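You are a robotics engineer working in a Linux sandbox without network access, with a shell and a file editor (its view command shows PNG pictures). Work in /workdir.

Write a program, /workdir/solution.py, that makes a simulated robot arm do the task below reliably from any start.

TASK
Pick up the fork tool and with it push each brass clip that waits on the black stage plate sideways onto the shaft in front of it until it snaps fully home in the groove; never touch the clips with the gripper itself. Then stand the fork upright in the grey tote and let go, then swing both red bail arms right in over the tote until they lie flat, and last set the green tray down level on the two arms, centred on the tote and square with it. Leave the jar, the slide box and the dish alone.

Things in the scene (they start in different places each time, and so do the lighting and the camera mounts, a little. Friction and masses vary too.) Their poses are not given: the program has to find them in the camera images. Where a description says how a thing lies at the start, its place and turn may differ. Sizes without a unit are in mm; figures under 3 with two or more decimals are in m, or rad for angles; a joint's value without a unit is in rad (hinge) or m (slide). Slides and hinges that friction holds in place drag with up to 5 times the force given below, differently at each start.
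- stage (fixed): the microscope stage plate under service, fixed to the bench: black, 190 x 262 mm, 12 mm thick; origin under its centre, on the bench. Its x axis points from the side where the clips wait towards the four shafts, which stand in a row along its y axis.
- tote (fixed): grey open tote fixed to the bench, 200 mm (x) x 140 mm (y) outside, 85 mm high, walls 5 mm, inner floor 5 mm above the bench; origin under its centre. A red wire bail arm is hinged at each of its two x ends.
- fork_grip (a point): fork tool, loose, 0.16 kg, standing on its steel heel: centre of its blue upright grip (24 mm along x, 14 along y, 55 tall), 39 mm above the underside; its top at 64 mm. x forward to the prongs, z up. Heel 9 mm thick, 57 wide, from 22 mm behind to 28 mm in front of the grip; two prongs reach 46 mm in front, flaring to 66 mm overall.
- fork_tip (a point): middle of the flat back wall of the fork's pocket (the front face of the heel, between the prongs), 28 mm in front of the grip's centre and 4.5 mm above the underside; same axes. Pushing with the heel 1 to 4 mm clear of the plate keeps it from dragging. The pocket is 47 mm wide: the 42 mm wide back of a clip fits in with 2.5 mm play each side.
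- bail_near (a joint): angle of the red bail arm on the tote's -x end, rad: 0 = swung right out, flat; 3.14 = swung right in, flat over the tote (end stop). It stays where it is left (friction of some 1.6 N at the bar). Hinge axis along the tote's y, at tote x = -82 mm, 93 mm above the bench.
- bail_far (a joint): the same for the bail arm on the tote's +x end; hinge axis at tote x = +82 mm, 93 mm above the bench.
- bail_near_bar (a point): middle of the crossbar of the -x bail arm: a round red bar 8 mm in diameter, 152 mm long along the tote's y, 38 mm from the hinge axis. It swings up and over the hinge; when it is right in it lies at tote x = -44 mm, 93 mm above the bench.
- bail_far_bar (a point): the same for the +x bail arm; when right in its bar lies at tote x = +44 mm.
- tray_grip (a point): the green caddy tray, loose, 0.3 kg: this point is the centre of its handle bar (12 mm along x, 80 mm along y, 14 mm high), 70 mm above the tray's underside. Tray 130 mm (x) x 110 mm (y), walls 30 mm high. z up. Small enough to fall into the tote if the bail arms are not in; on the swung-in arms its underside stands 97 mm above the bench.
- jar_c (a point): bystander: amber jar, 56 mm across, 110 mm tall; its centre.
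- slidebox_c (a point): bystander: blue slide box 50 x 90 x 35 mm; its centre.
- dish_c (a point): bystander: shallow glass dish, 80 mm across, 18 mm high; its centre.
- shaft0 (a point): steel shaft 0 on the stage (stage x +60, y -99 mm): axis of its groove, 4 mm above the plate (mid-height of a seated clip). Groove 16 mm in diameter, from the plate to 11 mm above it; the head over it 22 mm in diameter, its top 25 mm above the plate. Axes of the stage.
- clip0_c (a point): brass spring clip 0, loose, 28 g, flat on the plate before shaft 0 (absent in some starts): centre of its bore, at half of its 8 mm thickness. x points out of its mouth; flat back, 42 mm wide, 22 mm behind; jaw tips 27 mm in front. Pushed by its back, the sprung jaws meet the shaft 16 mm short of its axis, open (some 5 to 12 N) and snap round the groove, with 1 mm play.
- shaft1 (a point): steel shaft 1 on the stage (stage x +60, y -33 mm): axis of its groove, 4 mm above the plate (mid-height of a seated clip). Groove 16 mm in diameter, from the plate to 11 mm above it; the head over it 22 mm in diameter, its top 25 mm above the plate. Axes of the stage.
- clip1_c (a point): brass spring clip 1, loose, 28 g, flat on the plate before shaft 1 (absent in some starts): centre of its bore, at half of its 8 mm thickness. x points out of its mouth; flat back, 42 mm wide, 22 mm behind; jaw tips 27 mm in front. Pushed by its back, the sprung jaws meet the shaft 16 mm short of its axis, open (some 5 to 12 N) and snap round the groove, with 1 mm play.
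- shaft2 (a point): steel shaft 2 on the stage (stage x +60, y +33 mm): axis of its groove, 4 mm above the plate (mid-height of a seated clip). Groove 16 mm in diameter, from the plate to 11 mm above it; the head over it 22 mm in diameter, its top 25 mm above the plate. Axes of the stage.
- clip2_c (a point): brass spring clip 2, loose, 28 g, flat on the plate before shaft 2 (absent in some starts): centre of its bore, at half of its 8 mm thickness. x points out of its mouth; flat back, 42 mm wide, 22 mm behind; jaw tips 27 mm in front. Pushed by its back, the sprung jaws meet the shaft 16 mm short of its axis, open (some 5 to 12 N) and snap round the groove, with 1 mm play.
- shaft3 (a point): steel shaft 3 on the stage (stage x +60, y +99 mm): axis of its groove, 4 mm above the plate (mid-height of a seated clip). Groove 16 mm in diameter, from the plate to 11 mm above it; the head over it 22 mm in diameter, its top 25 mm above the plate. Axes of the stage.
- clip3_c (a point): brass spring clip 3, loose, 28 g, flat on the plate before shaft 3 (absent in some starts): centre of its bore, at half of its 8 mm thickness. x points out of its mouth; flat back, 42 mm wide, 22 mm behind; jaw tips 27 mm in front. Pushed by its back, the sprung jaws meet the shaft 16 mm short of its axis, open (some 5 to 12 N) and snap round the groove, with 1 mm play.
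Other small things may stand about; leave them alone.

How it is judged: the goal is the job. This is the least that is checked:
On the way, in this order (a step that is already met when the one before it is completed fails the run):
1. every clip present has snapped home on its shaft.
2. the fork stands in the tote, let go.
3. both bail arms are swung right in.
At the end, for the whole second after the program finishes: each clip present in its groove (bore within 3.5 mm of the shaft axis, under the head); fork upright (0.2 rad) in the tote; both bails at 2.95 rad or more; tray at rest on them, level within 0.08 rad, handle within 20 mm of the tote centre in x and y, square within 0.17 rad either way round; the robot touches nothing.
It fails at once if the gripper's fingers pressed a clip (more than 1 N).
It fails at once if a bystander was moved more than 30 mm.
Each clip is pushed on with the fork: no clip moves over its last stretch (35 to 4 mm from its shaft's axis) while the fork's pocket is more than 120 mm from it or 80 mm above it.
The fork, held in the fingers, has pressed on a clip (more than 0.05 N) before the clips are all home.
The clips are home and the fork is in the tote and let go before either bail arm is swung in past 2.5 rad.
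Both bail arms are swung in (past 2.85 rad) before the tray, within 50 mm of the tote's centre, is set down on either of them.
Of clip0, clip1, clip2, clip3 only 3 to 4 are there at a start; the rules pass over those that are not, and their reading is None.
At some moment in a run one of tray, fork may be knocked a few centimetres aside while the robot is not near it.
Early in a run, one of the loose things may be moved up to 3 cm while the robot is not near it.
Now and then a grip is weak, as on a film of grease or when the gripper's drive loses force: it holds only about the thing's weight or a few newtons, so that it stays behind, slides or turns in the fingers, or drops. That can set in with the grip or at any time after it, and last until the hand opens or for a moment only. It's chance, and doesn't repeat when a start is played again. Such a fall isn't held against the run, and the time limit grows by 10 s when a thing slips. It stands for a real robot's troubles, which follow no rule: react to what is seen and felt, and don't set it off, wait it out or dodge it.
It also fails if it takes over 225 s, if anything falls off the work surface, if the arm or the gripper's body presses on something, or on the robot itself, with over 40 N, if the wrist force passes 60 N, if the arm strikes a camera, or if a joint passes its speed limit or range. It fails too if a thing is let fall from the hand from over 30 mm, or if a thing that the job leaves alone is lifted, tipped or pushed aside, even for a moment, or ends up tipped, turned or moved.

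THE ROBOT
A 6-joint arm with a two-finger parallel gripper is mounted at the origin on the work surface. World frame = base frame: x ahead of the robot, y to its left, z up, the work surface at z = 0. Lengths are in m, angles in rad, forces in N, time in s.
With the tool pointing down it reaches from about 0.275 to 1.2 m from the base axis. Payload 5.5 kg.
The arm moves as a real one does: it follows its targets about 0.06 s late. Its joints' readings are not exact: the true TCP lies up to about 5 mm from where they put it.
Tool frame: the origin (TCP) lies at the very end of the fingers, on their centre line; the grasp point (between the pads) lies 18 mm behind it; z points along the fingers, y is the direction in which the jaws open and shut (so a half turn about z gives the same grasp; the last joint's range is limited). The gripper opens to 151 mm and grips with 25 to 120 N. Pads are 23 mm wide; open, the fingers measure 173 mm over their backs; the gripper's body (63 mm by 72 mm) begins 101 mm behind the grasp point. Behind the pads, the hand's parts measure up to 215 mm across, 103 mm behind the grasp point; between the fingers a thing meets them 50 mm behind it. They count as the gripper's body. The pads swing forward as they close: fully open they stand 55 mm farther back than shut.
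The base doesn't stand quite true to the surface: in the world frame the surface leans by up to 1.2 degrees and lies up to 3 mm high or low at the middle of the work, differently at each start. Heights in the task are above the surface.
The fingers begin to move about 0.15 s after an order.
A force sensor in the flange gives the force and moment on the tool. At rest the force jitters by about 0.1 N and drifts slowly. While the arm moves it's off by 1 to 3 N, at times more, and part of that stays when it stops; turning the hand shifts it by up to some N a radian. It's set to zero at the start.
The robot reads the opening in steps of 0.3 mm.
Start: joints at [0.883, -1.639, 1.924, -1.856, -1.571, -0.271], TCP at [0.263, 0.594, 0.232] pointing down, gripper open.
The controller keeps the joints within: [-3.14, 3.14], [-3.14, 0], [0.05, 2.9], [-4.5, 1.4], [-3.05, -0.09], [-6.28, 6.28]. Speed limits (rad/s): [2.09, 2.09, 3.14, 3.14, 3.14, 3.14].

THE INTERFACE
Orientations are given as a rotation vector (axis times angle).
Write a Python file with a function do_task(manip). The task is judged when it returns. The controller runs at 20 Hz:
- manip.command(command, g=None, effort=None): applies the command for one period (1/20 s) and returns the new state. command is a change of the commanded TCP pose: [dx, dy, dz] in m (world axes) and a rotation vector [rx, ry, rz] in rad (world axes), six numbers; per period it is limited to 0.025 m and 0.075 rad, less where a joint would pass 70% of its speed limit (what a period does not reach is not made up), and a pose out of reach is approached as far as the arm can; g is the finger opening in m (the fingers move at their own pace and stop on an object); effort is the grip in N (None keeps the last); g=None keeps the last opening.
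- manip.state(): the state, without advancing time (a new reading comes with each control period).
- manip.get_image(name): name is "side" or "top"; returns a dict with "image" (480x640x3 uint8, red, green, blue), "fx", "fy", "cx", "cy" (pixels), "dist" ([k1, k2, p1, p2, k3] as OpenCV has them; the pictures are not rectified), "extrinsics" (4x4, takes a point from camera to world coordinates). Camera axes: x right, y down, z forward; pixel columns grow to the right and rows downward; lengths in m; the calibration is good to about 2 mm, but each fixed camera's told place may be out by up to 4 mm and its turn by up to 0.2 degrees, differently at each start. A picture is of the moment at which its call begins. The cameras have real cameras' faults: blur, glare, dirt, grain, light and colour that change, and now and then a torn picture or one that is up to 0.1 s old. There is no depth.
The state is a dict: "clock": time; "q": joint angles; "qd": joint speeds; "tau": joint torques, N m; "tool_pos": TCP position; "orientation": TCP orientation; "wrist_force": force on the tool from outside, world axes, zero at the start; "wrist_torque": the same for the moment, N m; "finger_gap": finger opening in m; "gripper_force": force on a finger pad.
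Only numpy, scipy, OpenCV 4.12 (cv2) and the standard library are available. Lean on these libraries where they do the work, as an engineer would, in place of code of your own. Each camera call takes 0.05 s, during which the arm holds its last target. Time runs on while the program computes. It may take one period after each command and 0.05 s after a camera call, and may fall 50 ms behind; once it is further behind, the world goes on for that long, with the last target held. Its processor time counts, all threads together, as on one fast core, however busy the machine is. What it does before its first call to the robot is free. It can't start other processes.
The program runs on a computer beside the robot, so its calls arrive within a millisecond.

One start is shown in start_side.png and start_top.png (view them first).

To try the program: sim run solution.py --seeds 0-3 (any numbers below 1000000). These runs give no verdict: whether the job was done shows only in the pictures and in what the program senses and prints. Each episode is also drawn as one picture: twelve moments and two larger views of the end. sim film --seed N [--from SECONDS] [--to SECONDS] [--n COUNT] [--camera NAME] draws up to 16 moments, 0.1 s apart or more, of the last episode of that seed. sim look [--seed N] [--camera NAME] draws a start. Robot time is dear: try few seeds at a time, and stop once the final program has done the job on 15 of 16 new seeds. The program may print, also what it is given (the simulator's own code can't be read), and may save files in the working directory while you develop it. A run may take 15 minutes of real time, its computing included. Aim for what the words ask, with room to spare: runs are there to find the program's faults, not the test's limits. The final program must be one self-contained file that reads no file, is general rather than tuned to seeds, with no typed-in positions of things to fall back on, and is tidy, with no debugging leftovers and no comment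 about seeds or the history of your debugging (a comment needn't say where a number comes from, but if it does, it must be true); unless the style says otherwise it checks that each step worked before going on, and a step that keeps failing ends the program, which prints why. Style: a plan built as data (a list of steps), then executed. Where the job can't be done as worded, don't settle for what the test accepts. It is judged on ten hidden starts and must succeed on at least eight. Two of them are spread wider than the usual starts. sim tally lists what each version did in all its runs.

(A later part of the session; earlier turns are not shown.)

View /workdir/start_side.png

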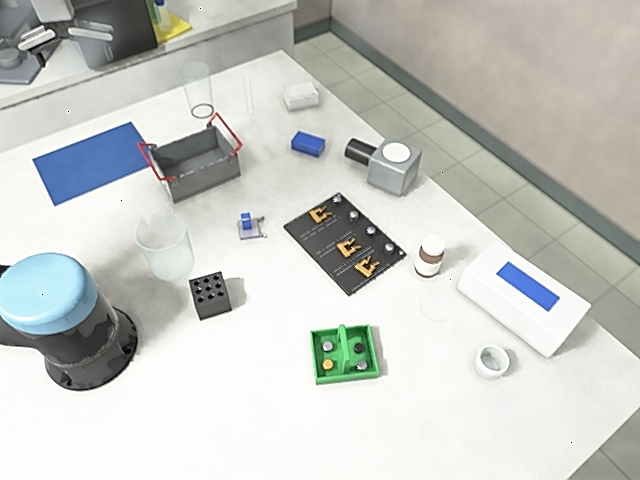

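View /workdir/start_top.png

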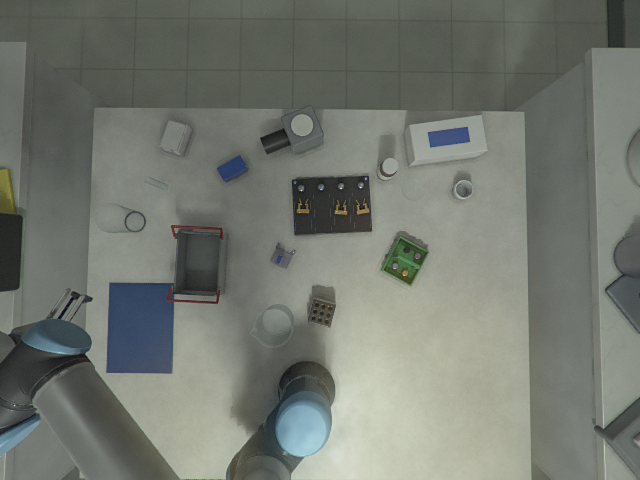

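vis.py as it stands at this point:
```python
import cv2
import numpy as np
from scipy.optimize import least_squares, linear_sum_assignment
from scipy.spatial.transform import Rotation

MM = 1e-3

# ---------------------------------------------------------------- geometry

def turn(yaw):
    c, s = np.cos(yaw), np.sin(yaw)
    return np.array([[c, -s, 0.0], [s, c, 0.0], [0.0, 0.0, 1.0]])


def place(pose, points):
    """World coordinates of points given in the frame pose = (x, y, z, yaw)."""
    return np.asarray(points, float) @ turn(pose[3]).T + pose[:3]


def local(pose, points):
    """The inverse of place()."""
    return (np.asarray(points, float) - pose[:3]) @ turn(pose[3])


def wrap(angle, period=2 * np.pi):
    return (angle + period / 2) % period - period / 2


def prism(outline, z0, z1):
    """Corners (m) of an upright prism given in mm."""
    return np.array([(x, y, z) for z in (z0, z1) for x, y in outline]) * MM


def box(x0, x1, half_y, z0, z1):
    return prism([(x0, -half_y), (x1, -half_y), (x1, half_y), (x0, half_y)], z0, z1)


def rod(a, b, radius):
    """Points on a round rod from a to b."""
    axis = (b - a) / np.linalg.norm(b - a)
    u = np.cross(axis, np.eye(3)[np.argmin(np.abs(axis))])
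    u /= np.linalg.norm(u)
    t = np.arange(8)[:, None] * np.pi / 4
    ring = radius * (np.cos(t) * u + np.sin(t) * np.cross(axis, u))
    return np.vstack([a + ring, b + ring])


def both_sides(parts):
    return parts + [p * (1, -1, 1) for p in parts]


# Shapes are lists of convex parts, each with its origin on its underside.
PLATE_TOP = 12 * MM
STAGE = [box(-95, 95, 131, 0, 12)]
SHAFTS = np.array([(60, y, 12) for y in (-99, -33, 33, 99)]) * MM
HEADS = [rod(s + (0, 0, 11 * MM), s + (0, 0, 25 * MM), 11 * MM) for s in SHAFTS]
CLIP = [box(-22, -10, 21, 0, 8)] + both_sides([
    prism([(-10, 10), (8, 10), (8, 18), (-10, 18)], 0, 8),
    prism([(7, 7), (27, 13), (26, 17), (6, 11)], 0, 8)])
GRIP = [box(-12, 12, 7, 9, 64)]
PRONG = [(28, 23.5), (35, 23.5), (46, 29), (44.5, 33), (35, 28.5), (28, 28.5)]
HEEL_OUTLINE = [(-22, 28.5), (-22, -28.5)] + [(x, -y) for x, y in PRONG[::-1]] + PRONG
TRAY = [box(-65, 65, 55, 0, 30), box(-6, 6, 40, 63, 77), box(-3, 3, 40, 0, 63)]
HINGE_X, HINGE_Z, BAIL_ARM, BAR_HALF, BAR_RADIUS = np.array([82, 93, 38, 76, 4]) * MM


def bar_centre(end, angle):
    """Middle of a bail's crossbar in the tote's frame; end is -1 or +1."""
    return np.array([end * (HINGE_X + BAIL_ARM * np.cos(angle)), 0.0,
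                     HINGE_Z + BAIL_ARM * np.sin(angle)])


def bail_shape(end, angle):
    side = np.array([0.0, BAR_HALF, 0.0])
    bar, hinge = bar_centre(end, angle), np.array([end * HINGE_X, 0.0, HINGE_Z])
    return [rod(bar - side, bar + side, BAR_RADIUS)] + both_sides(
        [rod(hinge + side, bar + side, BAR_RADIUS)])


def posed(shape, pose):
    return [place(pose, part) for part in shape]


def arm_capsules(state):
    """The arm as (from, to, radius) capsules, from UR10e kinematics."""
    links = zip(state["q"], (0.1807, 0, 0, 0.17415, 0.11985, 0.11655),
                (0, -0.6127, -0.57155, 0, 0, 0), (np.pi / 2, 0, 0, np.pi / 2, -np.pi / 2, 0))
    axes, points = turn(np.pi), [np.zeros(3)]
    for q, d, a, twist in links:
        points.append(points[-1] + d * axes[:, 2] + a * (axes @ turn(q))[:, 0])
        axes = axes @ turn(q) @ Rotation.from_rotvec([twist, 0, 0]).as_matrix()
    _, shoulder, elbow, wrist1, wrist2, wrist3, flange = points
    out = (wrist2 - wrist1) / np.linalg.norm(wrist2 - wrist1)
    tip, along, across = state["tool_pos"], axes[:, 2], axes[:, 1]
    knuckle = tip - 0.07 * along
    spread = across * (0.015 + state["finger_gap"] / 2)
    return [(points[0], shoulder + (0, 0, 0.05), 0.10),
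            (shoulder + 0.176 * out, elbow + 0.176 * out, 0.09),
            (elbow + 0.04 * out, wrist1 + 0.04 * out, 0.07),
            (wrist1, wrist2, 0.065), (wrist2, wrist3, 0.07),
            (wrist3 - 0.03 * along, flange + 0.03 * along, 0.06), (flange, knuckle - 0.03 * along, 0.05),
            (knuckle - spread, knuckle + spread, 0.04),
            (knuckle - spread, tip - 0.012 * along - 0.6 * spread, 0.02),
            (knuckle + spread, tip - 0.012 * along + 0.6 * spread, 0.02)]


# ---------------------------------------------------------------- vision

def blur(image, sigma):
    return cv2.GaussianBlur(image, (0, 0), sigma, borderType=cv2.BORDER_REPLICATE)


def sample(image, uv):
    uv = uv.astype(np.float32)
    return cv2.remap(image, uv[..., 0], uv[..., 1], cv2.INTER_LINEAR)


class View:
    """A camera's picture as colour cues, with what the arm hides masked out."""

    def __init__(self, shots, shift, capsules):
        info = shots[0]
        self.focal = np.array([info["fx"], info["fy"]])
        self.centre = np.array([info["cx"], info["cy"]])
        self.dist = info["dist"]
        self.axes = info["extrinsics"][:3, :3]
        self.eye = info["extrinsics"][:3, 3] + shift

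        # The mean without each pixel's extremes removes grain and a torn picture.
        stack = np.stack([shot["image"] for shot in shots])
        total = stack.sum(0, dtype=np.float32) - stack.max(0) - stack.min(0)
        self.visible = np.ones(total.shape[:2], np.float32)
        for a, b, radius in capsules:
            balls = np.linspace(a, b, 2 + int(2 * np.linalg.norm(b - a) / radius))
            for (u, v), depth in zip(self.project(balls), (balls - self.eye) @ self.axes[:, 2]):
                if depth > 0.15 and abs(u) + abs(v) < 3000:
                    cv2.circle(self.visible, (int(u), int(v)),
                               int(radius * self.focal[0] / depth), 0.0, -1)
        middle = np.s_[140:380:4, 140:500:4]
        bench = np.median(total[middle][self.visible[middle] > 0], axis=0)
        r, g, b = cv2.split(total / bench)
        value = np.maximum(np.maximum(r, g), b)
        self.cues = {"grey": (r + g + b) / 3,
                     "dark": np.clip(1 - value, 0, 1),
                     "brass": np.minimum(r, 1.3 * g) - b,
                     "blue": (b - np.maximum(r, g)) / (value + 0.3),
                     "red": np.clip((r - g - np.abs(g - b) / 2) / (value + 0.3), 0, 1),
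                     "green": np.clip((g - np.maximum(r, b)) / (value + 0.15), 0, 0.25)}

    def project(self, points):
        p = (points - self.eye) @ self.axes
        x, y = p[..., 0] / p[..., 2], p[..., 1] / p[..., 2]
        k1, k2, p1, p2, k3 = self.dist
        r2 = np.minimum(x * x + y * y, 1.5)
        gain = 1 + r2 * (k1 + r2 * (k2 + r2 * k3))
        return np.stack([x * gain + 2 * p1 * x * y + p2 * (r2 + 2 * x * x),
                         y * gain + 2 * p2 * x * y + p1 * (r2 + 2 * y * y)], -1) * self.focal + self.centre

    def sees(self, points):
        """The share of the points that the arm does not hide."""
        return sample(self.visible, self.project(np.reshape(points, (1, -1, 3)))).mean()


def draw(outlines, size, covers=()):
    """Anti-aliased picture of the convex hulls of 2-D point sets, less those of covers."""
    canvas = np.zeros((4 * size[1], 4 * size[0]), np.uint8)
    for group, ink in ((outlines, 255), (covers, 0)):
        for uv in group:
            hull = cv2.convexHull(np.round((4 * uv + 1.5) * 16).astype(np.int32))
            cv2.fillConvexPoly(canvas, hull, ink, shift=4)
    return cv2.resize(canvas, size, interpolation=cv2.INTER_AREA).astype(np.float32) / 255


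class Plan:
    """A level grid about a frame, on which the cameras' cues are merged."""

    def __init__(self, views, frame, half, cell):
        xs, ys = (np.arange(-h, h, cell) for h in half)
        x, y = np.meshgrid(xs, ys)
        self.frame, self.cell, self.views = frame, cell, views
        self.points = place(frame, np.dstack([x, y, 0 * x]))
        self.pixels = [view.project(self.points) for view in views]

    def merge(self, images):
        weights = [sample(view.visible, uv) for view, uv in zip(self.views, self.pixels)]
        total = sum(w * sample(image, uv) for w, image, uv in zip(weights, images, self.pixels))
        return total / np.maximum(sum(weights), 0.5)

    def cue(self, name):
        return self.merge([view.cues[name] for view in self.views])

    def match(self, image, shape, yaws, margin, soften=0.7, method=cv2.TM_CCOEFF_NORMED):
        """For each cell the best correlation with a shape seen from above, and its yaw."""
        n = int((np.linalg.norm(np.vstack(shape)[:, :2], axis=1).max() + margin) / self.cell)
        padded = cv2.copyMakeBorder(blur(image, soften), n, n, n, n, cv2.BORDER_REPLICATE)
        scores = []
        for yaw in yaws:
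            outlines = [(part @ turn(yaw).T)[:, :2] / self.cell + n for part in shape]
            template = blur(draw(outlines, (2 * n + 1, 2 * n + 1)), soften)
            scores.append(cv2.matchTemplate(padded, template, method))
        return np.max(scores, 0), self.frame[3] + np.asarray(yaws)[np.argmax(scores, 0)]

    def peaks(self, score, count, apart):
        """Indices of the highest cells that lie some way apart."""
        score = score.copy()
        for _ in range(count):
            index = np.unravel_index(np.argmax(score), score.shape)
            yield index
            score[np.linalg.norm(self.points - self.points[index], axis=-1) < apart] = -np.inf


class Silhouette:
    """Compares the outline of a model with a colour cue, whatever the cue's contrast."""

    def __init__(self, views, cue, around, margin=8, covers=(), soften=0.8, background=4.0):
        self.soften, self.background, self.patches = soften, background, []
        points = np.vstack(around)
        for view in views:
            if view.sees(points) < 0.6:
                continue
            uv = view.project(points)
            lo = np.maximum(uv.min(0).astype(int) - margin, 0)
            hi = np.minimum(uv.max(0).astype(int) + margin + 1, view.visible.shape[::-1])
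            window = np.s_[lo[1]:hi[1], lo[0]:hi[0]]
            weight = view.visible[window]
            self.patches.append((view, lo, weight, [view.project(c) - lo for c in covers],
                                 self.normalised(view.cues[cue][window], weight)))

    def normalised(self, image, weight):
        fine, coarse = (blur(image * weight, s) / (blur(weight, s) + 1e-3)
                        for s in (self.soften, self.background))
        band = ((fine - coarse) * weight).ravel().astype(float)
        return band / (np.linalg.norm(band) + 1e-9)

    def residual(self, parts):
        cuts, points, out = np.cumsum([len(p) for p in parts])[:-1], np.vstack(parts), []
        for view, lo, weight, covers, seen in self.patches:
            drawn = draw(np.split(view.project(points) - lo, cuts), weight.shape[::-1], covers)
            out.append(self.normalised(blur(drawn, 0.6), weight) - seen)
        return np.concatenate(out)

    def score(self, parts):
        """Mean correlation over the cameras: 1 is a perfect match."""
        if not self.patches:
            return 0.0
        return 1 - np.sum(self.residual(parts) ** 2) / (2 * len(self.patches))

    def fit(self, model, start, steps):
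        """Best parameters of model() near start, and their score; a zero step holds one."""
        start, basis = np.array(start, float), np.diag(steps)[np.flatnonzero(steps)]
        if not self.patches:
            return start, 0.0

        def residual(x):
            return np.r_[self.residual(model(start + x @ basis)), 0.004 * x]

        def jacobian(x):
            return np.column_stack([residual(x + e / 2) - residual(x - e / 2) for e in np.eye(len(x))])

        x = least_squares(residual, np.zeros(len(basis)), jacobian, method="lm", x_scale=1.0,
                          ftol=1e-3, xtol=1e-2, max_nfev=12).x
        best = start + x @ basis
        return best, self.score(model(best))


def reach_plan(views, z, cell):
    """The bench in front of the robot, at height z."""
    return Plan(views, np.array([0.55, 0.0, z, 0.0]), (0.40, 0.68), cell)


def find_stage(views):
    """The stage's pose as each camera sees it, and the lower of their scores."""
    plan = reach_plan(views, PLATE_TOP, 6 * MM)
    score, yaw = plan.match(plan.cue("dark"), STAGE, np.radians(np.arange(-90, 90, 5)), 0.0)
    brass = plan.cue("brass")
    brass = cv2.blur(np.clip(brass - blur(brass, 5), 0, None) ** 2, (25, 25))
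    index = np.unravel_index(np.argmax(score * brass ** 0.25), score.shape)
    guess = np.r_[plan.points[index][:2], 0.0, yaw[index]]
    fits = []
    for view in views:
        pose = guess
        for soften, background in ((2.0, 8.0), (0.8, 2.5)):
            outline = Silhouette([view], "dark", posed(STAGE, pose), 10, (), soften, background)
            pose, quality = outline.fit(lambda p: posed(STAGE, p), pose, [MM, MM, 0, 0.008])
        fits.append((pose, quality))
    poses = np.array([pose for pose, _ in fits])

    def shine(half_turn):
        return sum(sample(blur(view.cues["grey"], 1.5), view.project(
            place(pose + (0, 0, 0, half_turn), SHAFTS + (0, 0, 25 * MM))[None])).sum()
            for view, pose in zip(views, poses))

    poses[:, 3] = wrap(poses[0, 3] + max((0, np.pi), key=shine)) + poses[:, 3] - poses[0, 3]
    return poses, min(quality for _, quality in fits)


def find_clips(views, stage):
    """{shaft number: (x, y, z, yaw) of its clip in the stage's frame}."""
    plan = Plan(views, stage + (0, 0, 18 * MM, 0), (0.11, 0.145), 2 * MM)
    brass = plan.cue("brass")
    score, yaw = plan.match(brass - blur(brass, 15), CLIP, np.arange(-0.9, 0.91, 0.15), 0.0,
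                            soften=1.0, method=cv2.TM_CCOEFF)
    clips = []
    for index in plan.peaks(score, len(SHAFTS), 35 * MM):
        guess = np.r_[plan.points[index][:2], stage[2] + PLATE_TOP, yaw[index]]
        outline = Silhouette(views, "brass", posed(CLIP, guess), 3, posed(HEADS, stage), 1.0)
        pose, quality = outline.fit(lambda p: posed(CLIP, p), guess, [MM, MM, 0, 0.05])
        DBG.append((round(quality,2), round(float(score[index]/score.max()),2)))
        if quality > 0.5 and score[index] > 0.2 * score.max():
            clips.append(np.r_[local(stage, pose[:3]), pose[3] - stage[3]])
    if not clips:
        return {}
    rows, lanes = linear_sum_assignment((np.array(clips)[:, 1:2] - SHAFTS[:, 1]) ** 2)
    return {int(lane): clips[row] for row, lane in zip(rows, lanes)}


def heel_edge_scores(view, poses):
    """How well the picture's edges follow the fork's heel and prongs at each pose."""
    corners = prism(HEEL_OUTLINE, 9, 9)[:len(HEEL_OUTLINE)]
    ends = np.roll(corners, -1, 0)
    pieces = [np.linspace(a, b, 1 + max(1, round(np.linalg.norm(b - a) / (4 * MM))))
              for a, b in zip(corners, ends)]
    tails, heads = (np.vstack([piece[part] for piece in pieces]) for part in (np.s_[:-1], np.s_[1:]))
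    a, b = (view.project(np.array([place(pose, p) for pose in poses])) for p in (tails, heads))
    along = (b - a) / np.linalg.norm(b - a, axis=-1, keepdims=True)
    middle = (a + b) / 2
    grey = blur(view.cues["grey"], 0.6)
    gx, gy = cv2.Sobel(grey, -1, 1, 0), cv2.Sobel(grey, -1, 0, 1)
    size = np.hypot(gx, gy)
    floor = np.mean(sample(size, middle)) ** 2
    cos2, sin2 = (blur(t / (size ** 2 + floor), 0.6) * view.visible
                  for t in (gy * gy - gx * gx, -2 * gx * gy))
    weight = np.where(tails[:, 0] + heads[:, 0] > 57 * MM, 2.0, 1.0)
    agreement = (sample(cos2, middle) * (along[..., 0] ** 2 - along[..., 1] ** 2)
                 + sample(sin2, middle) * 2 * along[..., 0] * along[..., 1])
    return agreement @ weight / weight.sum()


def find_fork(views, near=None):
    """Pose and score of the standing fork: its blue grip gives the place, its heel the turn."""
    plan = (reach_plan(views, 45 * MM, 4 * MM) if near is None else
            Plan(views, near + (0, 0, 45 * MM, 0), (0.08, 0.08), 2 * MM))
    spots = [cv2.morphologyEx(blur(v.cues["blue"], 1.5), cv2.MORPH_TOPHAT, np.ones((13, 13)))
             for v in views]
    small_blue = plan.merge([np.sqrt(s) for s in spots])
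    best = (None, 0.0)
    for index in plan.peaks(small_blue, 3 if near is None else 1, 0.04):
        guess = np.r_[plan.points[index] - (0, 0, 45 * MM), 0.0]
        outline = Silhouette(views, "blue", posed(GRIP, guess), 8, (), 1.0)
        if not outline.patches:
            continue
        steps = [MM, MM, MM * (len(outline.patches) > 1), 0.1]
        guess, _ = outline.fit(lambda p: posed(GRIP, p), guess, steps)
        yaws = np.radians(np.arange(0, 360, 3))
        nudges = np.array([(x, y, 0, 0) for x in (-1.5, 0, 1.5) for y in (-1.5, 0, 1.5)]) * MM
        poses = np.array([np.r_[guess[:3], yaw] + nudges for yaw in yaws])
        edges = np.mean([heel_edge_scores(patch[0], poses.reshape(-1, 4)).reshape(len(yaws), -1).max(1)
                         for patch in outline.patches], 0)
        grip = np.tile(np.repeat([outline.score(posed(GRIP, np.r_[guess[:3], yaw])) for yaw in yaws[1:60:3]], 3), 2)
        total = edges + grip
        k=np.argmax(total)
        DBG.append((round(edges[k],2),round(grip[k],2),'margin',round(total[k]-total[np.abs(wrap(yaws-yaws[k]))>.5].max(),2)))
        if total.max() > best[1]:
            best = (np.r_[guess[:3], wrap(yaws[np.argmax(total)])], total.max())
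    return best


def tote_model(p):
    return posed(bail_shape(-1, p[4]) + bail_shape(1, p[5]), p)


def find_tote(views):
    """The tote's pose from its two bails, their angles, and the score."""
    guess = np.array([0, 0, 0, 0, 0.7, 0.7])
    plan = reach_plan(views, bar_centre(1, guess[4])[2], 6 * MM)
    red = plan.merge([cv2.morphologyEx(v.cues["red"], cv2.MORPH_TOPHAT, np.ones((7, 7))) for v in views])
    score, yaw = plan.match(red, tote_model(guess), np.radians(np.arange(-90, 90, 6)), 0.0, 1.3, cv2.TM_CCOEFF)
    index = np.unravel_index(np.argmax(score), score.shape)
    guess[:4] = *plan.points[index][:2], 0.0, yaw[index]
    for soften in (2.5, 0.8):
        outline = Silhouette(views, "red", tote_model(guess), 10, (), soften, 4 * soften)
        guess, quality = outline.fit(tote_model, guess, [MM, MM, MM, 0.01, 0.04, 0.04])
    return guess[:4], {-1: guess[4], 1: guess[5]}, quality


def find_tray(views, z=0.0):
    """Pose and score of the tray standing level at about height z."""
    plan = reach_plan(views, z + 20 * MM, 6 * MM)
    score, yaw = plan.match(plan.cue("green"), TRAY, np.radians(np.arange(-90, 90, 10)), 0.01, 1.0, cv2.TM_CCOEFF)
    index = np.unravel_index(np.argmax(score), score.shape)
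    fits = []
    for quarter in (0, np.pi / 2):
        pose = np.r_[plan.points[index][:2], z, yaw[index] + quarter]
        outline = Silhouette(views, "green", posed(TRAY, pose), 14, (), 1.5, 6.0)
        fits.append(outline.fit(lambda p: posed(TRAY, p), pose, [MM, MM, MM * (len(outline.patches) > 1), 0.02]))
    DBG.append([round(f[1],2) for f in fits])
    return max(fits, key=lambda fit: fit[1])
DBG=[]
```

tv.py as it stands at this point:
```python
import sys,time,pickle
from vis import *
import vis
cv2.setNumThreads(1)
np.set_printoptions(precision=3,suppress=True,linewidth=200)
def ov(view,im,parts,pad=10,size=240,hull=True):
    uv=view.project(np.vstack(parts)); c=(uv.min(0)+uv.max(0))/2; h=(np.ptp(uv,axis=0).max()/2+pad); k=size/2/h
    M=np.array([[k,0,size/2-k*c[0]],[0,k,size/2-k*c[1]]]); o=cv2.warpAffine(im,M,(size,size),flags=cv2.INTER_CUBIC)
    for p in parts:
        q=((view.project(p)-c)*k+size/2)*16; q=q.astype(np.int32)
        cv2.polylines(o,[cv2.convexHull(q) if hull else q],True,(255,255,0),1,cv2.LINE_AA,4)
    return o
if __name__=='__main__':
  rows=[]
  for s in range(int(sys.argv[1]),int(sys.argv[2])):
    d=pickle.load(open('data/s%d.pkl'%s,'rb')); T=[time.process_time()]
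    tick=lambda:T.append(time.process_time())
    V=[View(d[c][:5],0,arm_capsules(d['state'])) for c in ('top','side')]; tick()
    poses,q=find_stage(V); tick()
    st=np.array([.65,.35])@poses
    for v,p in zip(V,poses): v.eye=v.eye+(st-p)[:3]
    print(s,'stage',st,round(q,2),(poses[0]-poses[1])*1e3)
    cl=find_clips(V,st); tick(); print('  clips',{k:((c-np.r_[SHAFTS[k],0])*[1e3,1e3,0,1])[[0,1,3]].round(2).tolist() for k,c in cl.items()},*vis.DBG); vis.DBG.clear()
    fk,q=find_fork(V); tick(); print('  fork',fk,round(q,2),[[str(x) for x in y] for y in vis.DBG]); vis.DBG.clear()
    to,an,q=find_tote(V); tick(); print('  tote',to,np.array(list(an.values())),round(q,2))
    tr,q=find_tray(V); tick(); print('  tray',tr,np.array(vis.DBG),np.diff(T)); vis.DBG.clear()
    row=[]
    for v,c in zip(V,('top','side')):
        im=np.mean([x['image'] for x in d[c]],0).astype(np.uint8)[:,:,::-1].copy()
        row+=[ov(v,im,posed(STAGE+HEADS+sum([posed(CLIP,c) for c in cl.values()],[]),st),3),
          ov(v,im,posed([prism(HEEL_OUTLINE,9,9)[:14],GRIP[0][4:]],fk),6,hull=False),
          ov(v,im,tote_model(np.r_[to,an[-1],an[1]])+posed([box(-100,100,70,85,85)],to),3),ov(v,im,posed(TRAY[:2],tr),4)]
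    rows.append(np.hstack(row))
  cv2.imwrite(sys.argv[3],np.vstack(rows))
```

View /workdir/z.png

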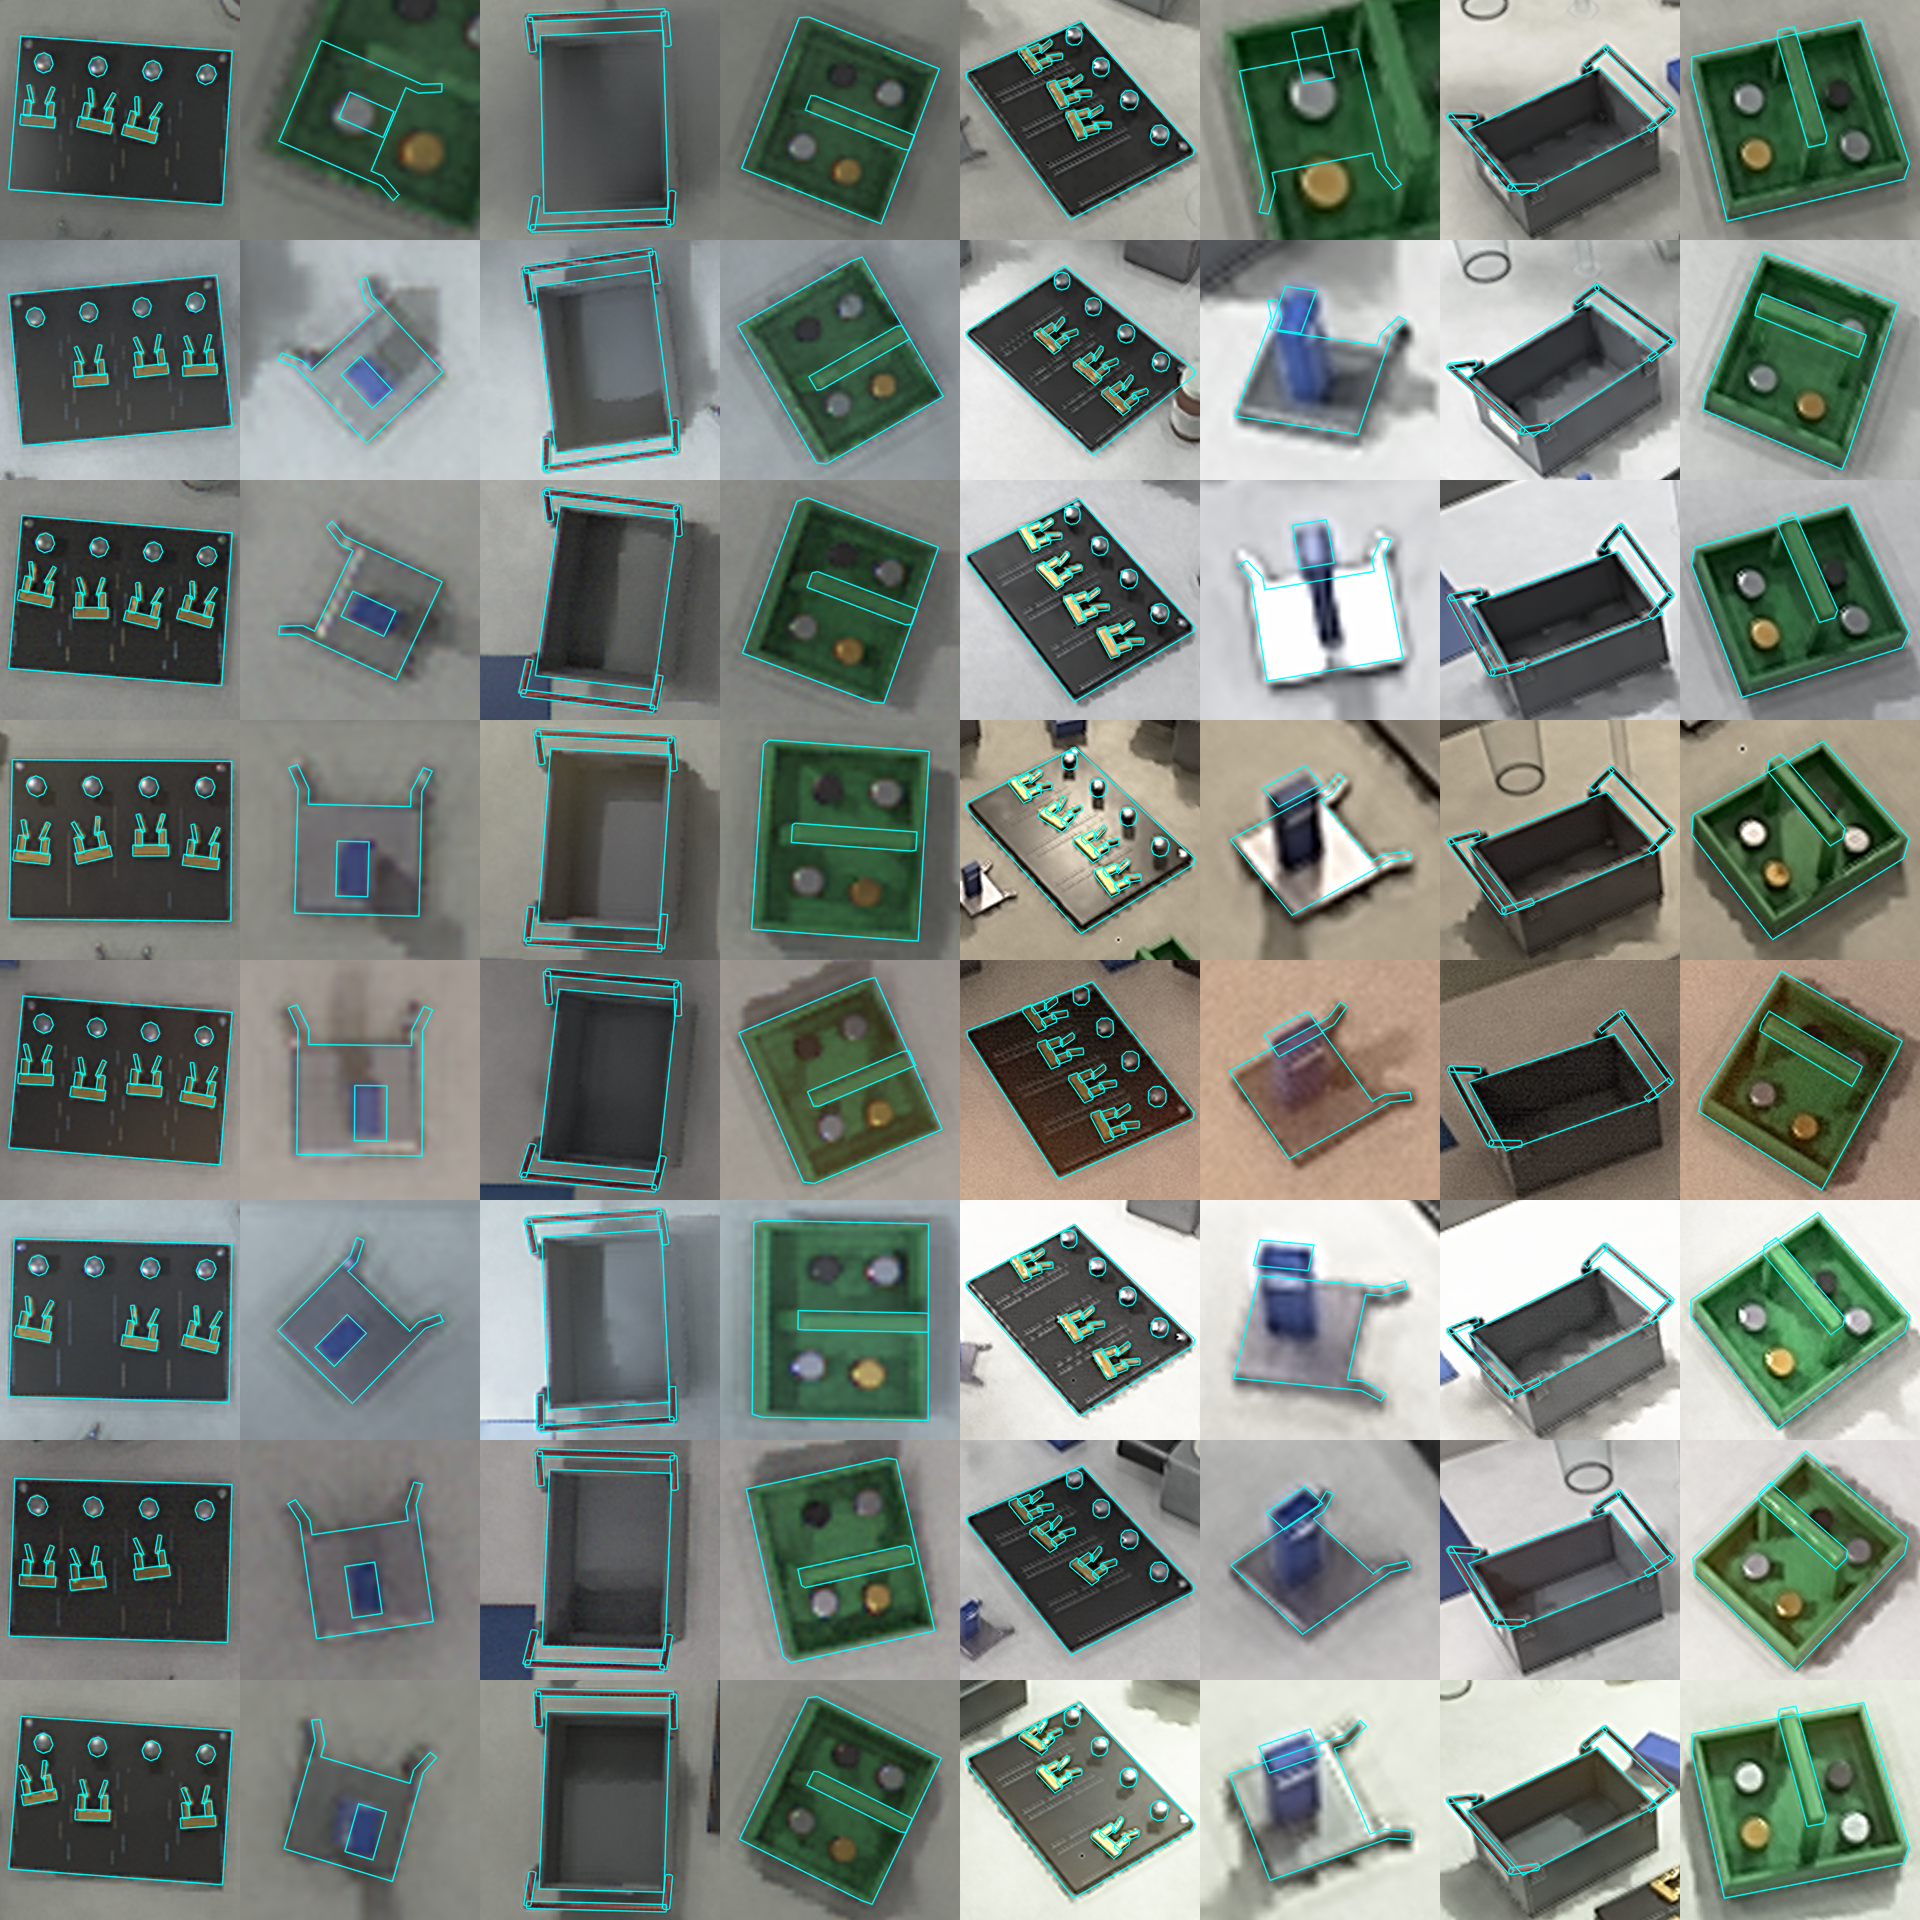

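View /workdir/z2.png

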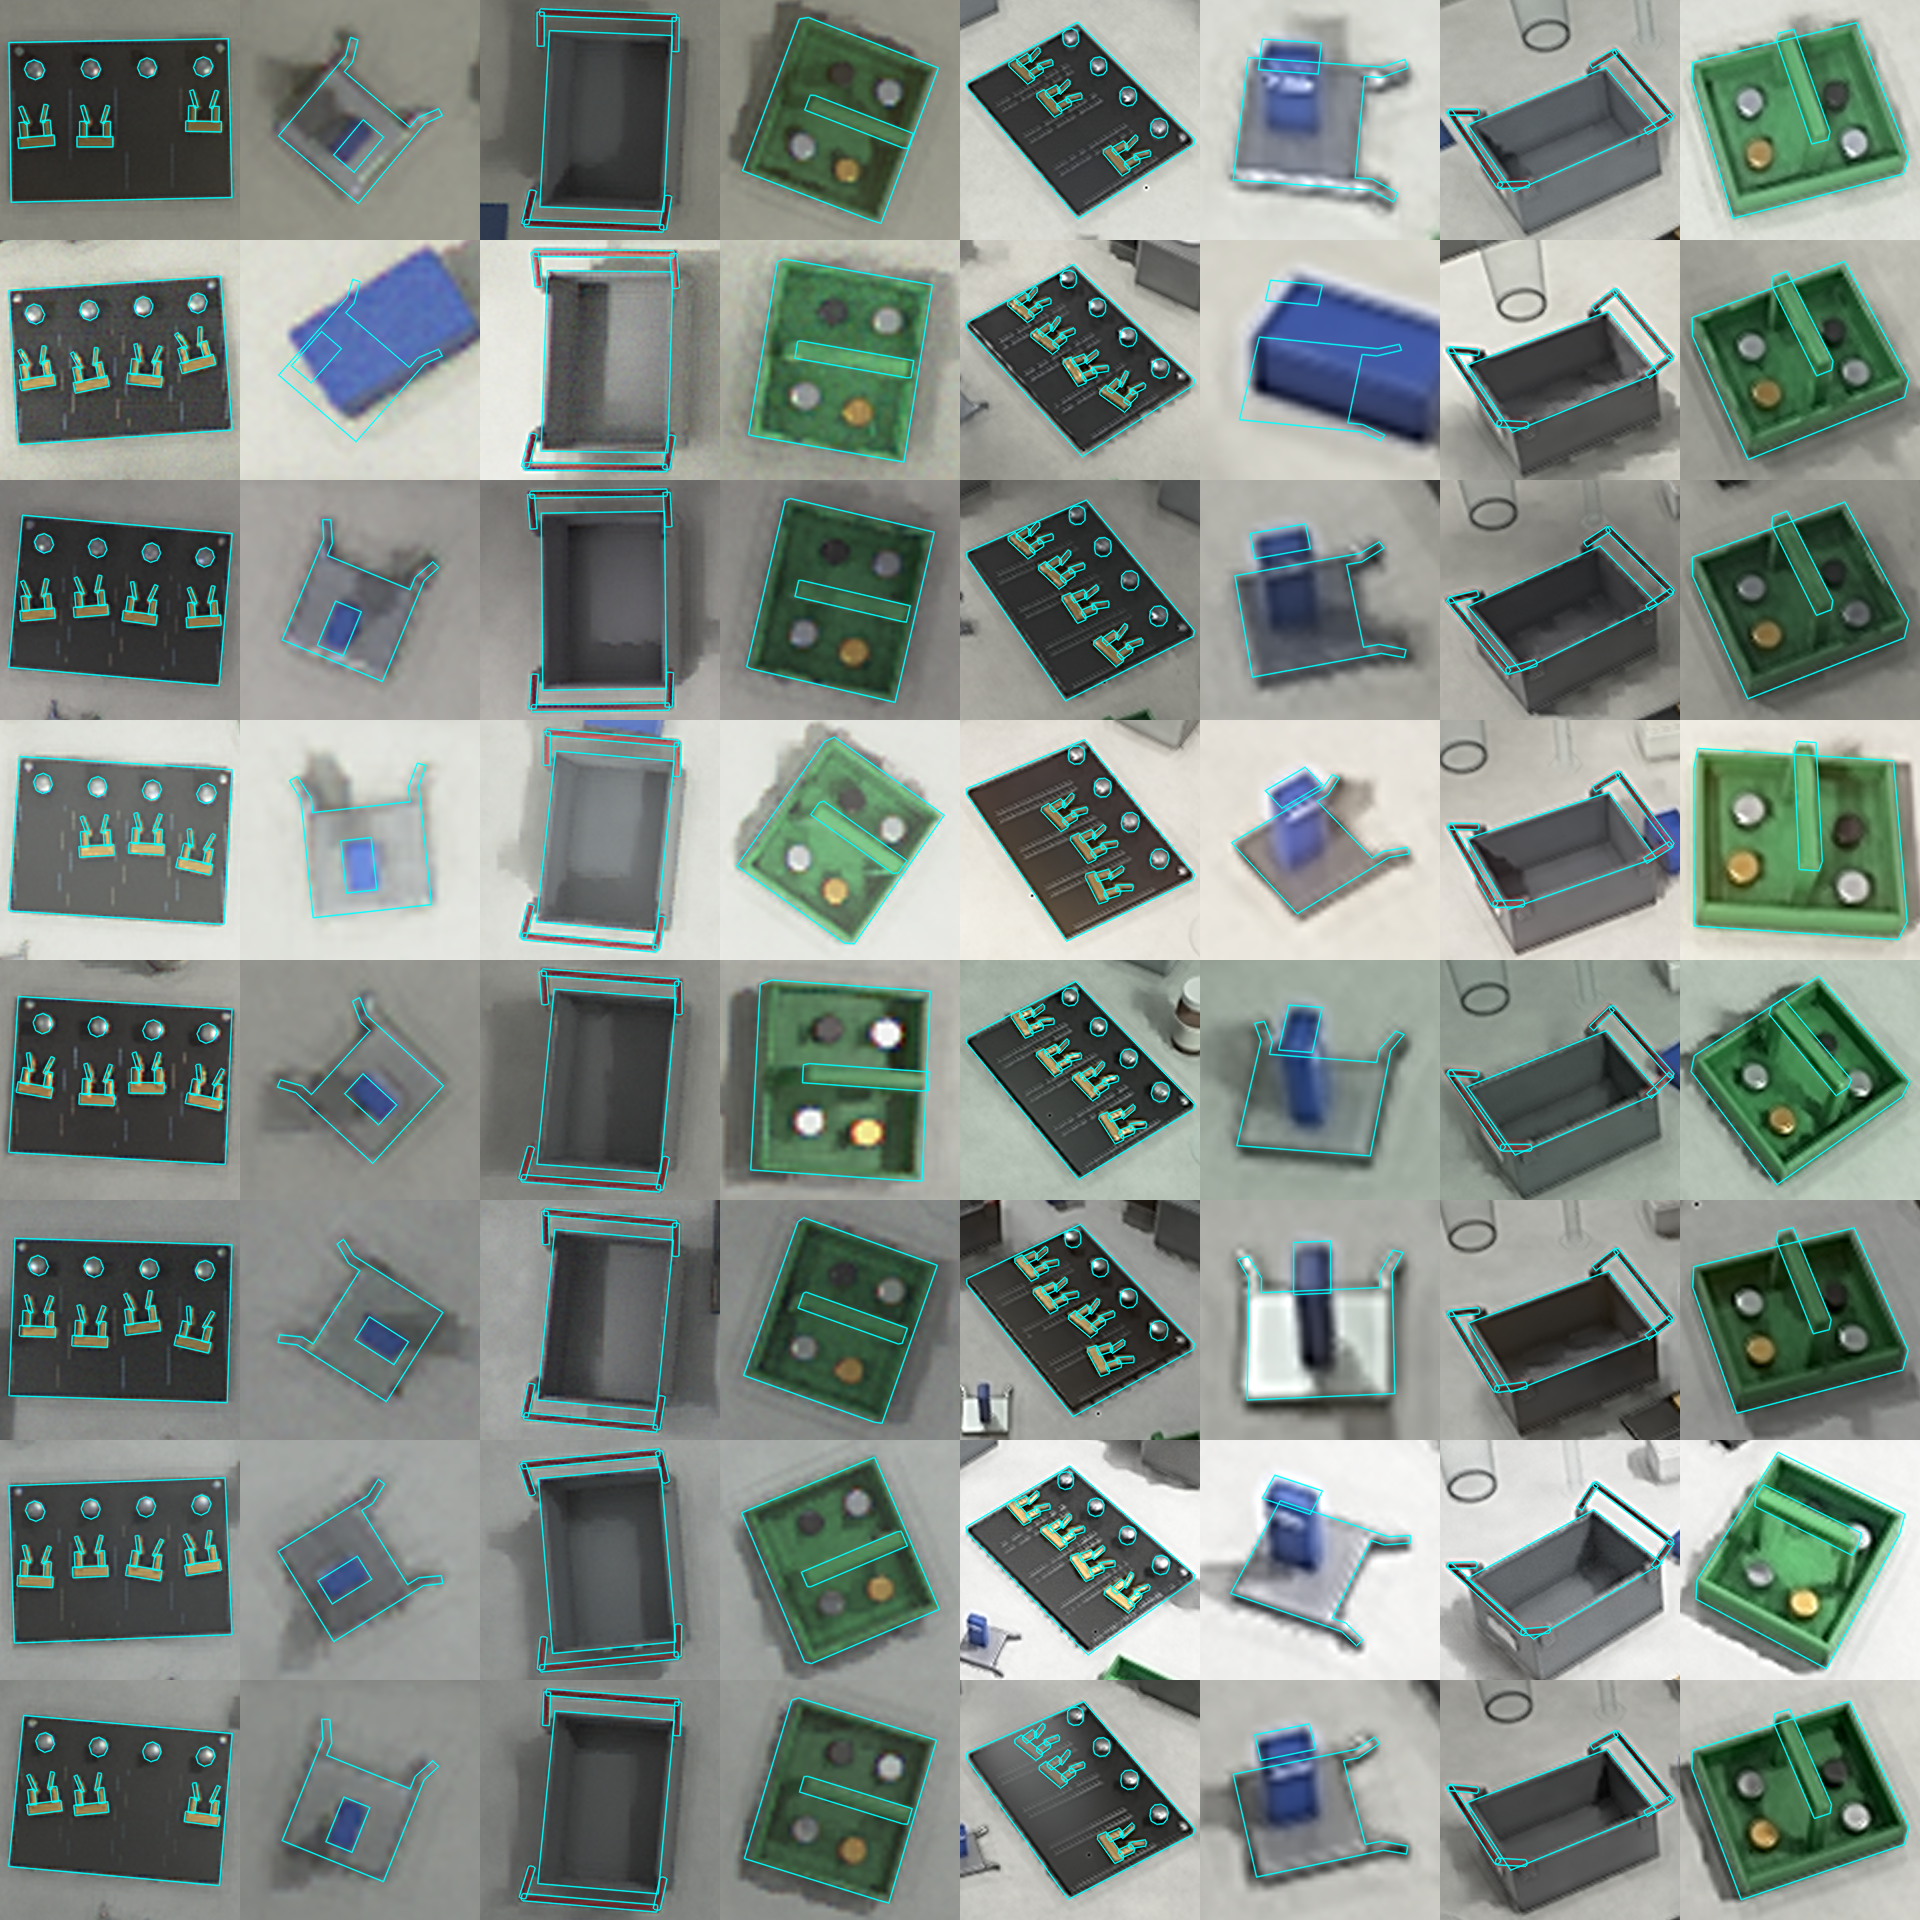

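```bash
cd /workdir; python3 - <<'E'
s=open('vis.py').read()
s=s.replace('''    spots = [cv2.morphologyEx(blur(v.cues["blue"], 1.5), cv2.MORPH_TOPHAT, np.ones((13, 13)))
             for v in views]
    small_blue = plan.merge([np.sqrt(s) for s in spots])
''','''    ring = cv2.circle(np.zeros((29, 29), np.uint8), (14, 14), 14, 1)
    blues = [np.maximum(blur(view.cues["blue"], 1.5), 0) * view.visible for view in views]
    small_blue = plan.merge([np.sqrt(np.maximum(b - cv2.dilate(b, ring), 0)) for b in blues])
''')
open('vis.py','w').write(s)
E
export OMP_NUM_THREADS=1; python3 tv.py 0 16 z.png | grep fork
cat > t2.py <<'E'
from tv import *
J={1:(379,194),10:(380,183),14:(372,168),15:(391,171),0:(388,157),13:(384,175),12:(355,159),9:(377,163),5:(377,167),2:(377,169),7:(399,184)}
D=[]
for s in range(16):
    d=pickle.load(open('data/s%d.pkl'%s,'rb'))
    V=[View(d[c][:5],0,arm_capsules(d['state'])) for c in ('top','side')]
    poses,q=find_stage(V); st=np.array([.65,.35])@poses
    for v,p in zip(V,poses): v.eye=v.eye+(st-p)[:3]
    if s in J:
        v=V[0]; r=v.axes@np.r_[(np.array(J[s])-v.centre)/v.focal,1]; print(s,'jar',local(st,v.eye+r*(.11-v.eye[2])/r[2]))
    fk,_=find_fork(V); to,_,_=find_tote(V); print(s,'fork in tote',local(to,fk[:3]),'in stage',local(st,fk[:3]), 'tote in stage',local(st,to[:3]))
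    for k,c in find_clips(V,st).items():
        p=np.r_[place(st,c[:3]),c[3]+st[3]]; o=[]
        for v in V:
            for cue in ('brass','grey'):
                o.append((Silhouette([v],cue,posed(CLIP,p),3).fit(lambda p:posed(CLIP,p),p,[MM,MM,0,.05])[0]-p)[:2]*1e3)
        D.append(o)
print(np.median(D,0),np.std(D,0))
st=d['state']; c=arm_capsules(st); print(c[6][0],st['tool_pos'])
E
python3 t2.py
```

```text
  fork [ 0.454 -0.062  0.004 -0.105] 1.15 [['0.29', '0.86', 'margin', '0.21'], ['0.26', '0.16', 'margin', '0.04'], ['0.11', '0.18', 'margin', '0.08']]
  fork [0.426 0.089 0.003 0.733] 1.31 [['0.38', '0.93', 'margin', '0.25'], ['0.1', '0.27', 'margin', '0.03'], ['0.16', '0.19', 'margin', '0.1']]
  fork [ 0.448  0.115 -0.     1.152] 1.2 [['0.29', '0.9', 'margin', '0.15'], ['0.13', '0.43', 'margin', '0.01'], ['0.19', '0.1', 'margin', '0.04']]
  fork [0.425 0.01  0.001 0.   ] 1.04 [['0.32', '0.72', 'margin', '0.16'], ['0.12', '0.46', 'margin', '0.0'], ['0.21', '0.09', 'margin', '0.0']]
  fork [ 0.405 -0.154  0.007  0.   ] 1.12 [['0.36', '0.76', 'margin', '0.24'], ['0.2', '0.12', 'margin', '0.06'], ['0.12', '0.3', 'margin', '0.06']]
  fork [ 0.434 -0.018 -0.001 -0.785] 1.29 [['0.39', '0.9', 'margin', '0.27'], ['0.16', '0.1', 'margin', '0.05'], ['0.26', '0.23', 'margin', '0.05']]
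  fork [ 0.456 -0.005  0.002  0.157] 1.21 [['0.31', '0.9', 'margin', '0.21'], ['0.1', '0.16', 'margin', '0.02'], ['0.17', '0.29', 'margin', '0.11']]
  fork [ 0.349 -0.235 -0.001 -0.262] 1.23 [['0.35', '0.88', 'margin', '0.13'], ['0.06', '0.17', 'margin', '0.01'], ['0.08', '0.13', 'margin', '0.05']]
  fork [ 0.411 -0.198  0.01  -0.681] 1.15 [['0.3', '0.85', 'margin', '0.19'], ['0.2', '0.38', 'margin', '0.07'], ['0.31', '-0.0', 'margin', '0.03']]
  fork [0.448 0.007 0.003 0.157] 1.06 [['0.21', '0.85', 'margin', '0.08'], ['0.09', '0.13', 'margin', '0.01'], ['0.13', '0.06', 'margin', '0.02']]
  fork [ 0.426  0.047  0.003 -0.314] 1.17 [['0.31', '0.86', 'margin', '0.23'], ['0.21', '0.14', 'margin', '0.01'], ['0.16', '0.12', 'margin', '0.0']]
  fork [ 0.451  0.054 -0.003  0.105] 1.32 [['0.37', '0.95', 'margin', '0.23'], ['0.17', '0.16', 'margin', '0.07'], ['0.08', '0.17', 'margin', '0.01']]
  fork [ 0.429  0.072 -0.003  0.838] 1.22 [['0.27', '0.95', 'margin', '0.16'], ['0.06', '0.26', 'margin', '0.03'], ['0.08', '0.34', 'margin', '0.01']]
  fork [ 0.432 -0.064  0.007  0.995] 1.2 [['0.28', '0.92', 'margin', '0.1'], ['0.26', '0.13', 'margin', '0.01'], ['0.11', '0.2', 'margin', '0.0']]
  fork [ 0.413 -0.082 -0.001 -0.995] 1.31 [['0.4', '0.92', 'margin', '0.23'], ['0.14', '0.17', 'margin', '0.08'], ['0.17', '0.06', 'margin', '0.08']]
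  fork [ 0.42  -0.048  0.002 -0.367] 1.22 [['0.28', '0.94', 'margin', '0.11'], ['0.2', '0.19', 'margin', '0.05'], ['0.11', '0.27', 'margin', '0.05']]
0 jar [ 0.156 -0.137  0.11 ]
0 fork in tote [-0.044 -0.262 -0.001] in stage [-0.178  0.038  0.004] tote in stage [-0.164  0.303  0.005]
1 jar [ 0.027 -0.18   0.11 ]
1 fork in tote [-0.094 -0.152  0.002] in stage [-0.182  0.153  0.003] tote in stage [-0.096  0.31   0.002]
2 jar [ 0.166 -0.087  0.11 ]
2 fork in tote [ 0.041 -0.241 -0.005] in stage [-0.155  0.232 -0.   ] tote in stage [-0.188  0.475  0.005]
3 fork in tote [-0.063 -0.318  0.003] in stage [-0.172 -0.003  0.001] tote in stage [-0.096  0.313 -0.002]
4 fork in tote [-0.034 -0.541  0.008] in stage [-0.161 -0.234  0.007] tote in stage [-0.123  0.308 -0.001]
5 jar [ 0.129 -0.165  0.11 ]
5 fork in tote [-0.059 -0.375 -0.008] in stage [-0.179  0.032 -0.001] tote in stage [-0.154  0.411  0.006]
6 fork in tote [ 0.05  -0.339 -0.005] in stage [-0.189 -0.045  0.002] tote in stage [-0.239  0.294  0.007]
7 jar [ 0.131 -0.192  0.11 ]
7 fork in tote [-0.166 -0.406 -0.005] in stage [-0.213 -0.175 -0.001] tote in stage [-0.069  0.239  0.004]
8 fork in tote [-0.038 -0.507  0.009] in stage [-0.143 -0.2    0.01 ] tote in stage [-0.074  0.304  0.   ]
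9 jar [ 0.107 -0.22   0.11 ]
9 fork in tote [-0.049 -0.343  0.005] in stage [-0.195  0.029  0.003] tote in stage [-0.119  0.367 -0.002]
10 jar [ 0.088 -0.211  0.11 ]
10 fork in tote [-0.099 -0.227 -0.002] in stage [-0.184  0.056  0.003] tote in stage [-0.108  0.291  0.005]
11 fork in tote [-0.07  -0.21  -0.002] in stage [-0.18   0.132 -0.003] tote in stage [-0.105  0.341 -0.001]
12 jar [ 0.161 -0.048  0.11 ]
12 fork in tote [-0.064 -0.21   0.003] in stage [-0.193  0.161 -0.003] tote in stage [-0.125  0.37  -0.006]
13 jar [ 0.101 -0.247  0.11 ]
13 fork in tote [-0.061 -0.328  0.002] in stage [-0.189 -0.081  0.007] tote in stage [-0.108  0.243  0.004]
14 jar [ 0.108 -0.177  0.11 ]
14 fork in tote [-0.159 -0.335  0.004] in stage [-0.195 -0.035 -0.001] tote in stage [-0.055  0.309 -0.005]
15 jar [ 0.136 -0.187  0.11 ]
15 fork in tote [-0.041 -0.318 -0.003] in stage [-0.182 -0.01   0.002] tote in stage [-0.145  0.308  0.005]
[[-0.293 -1.327]
 [-0.358 -1.53 ]
 [ 0.582  1.879]
 [ 1.484  2.383]] [[0.404 0.54 ]
 [0.493 0.803]
 [0.604 0.732]
 [1.031 1.521]]
[0.263 0.595 0.514] [0.263 0.594 0.232]
```

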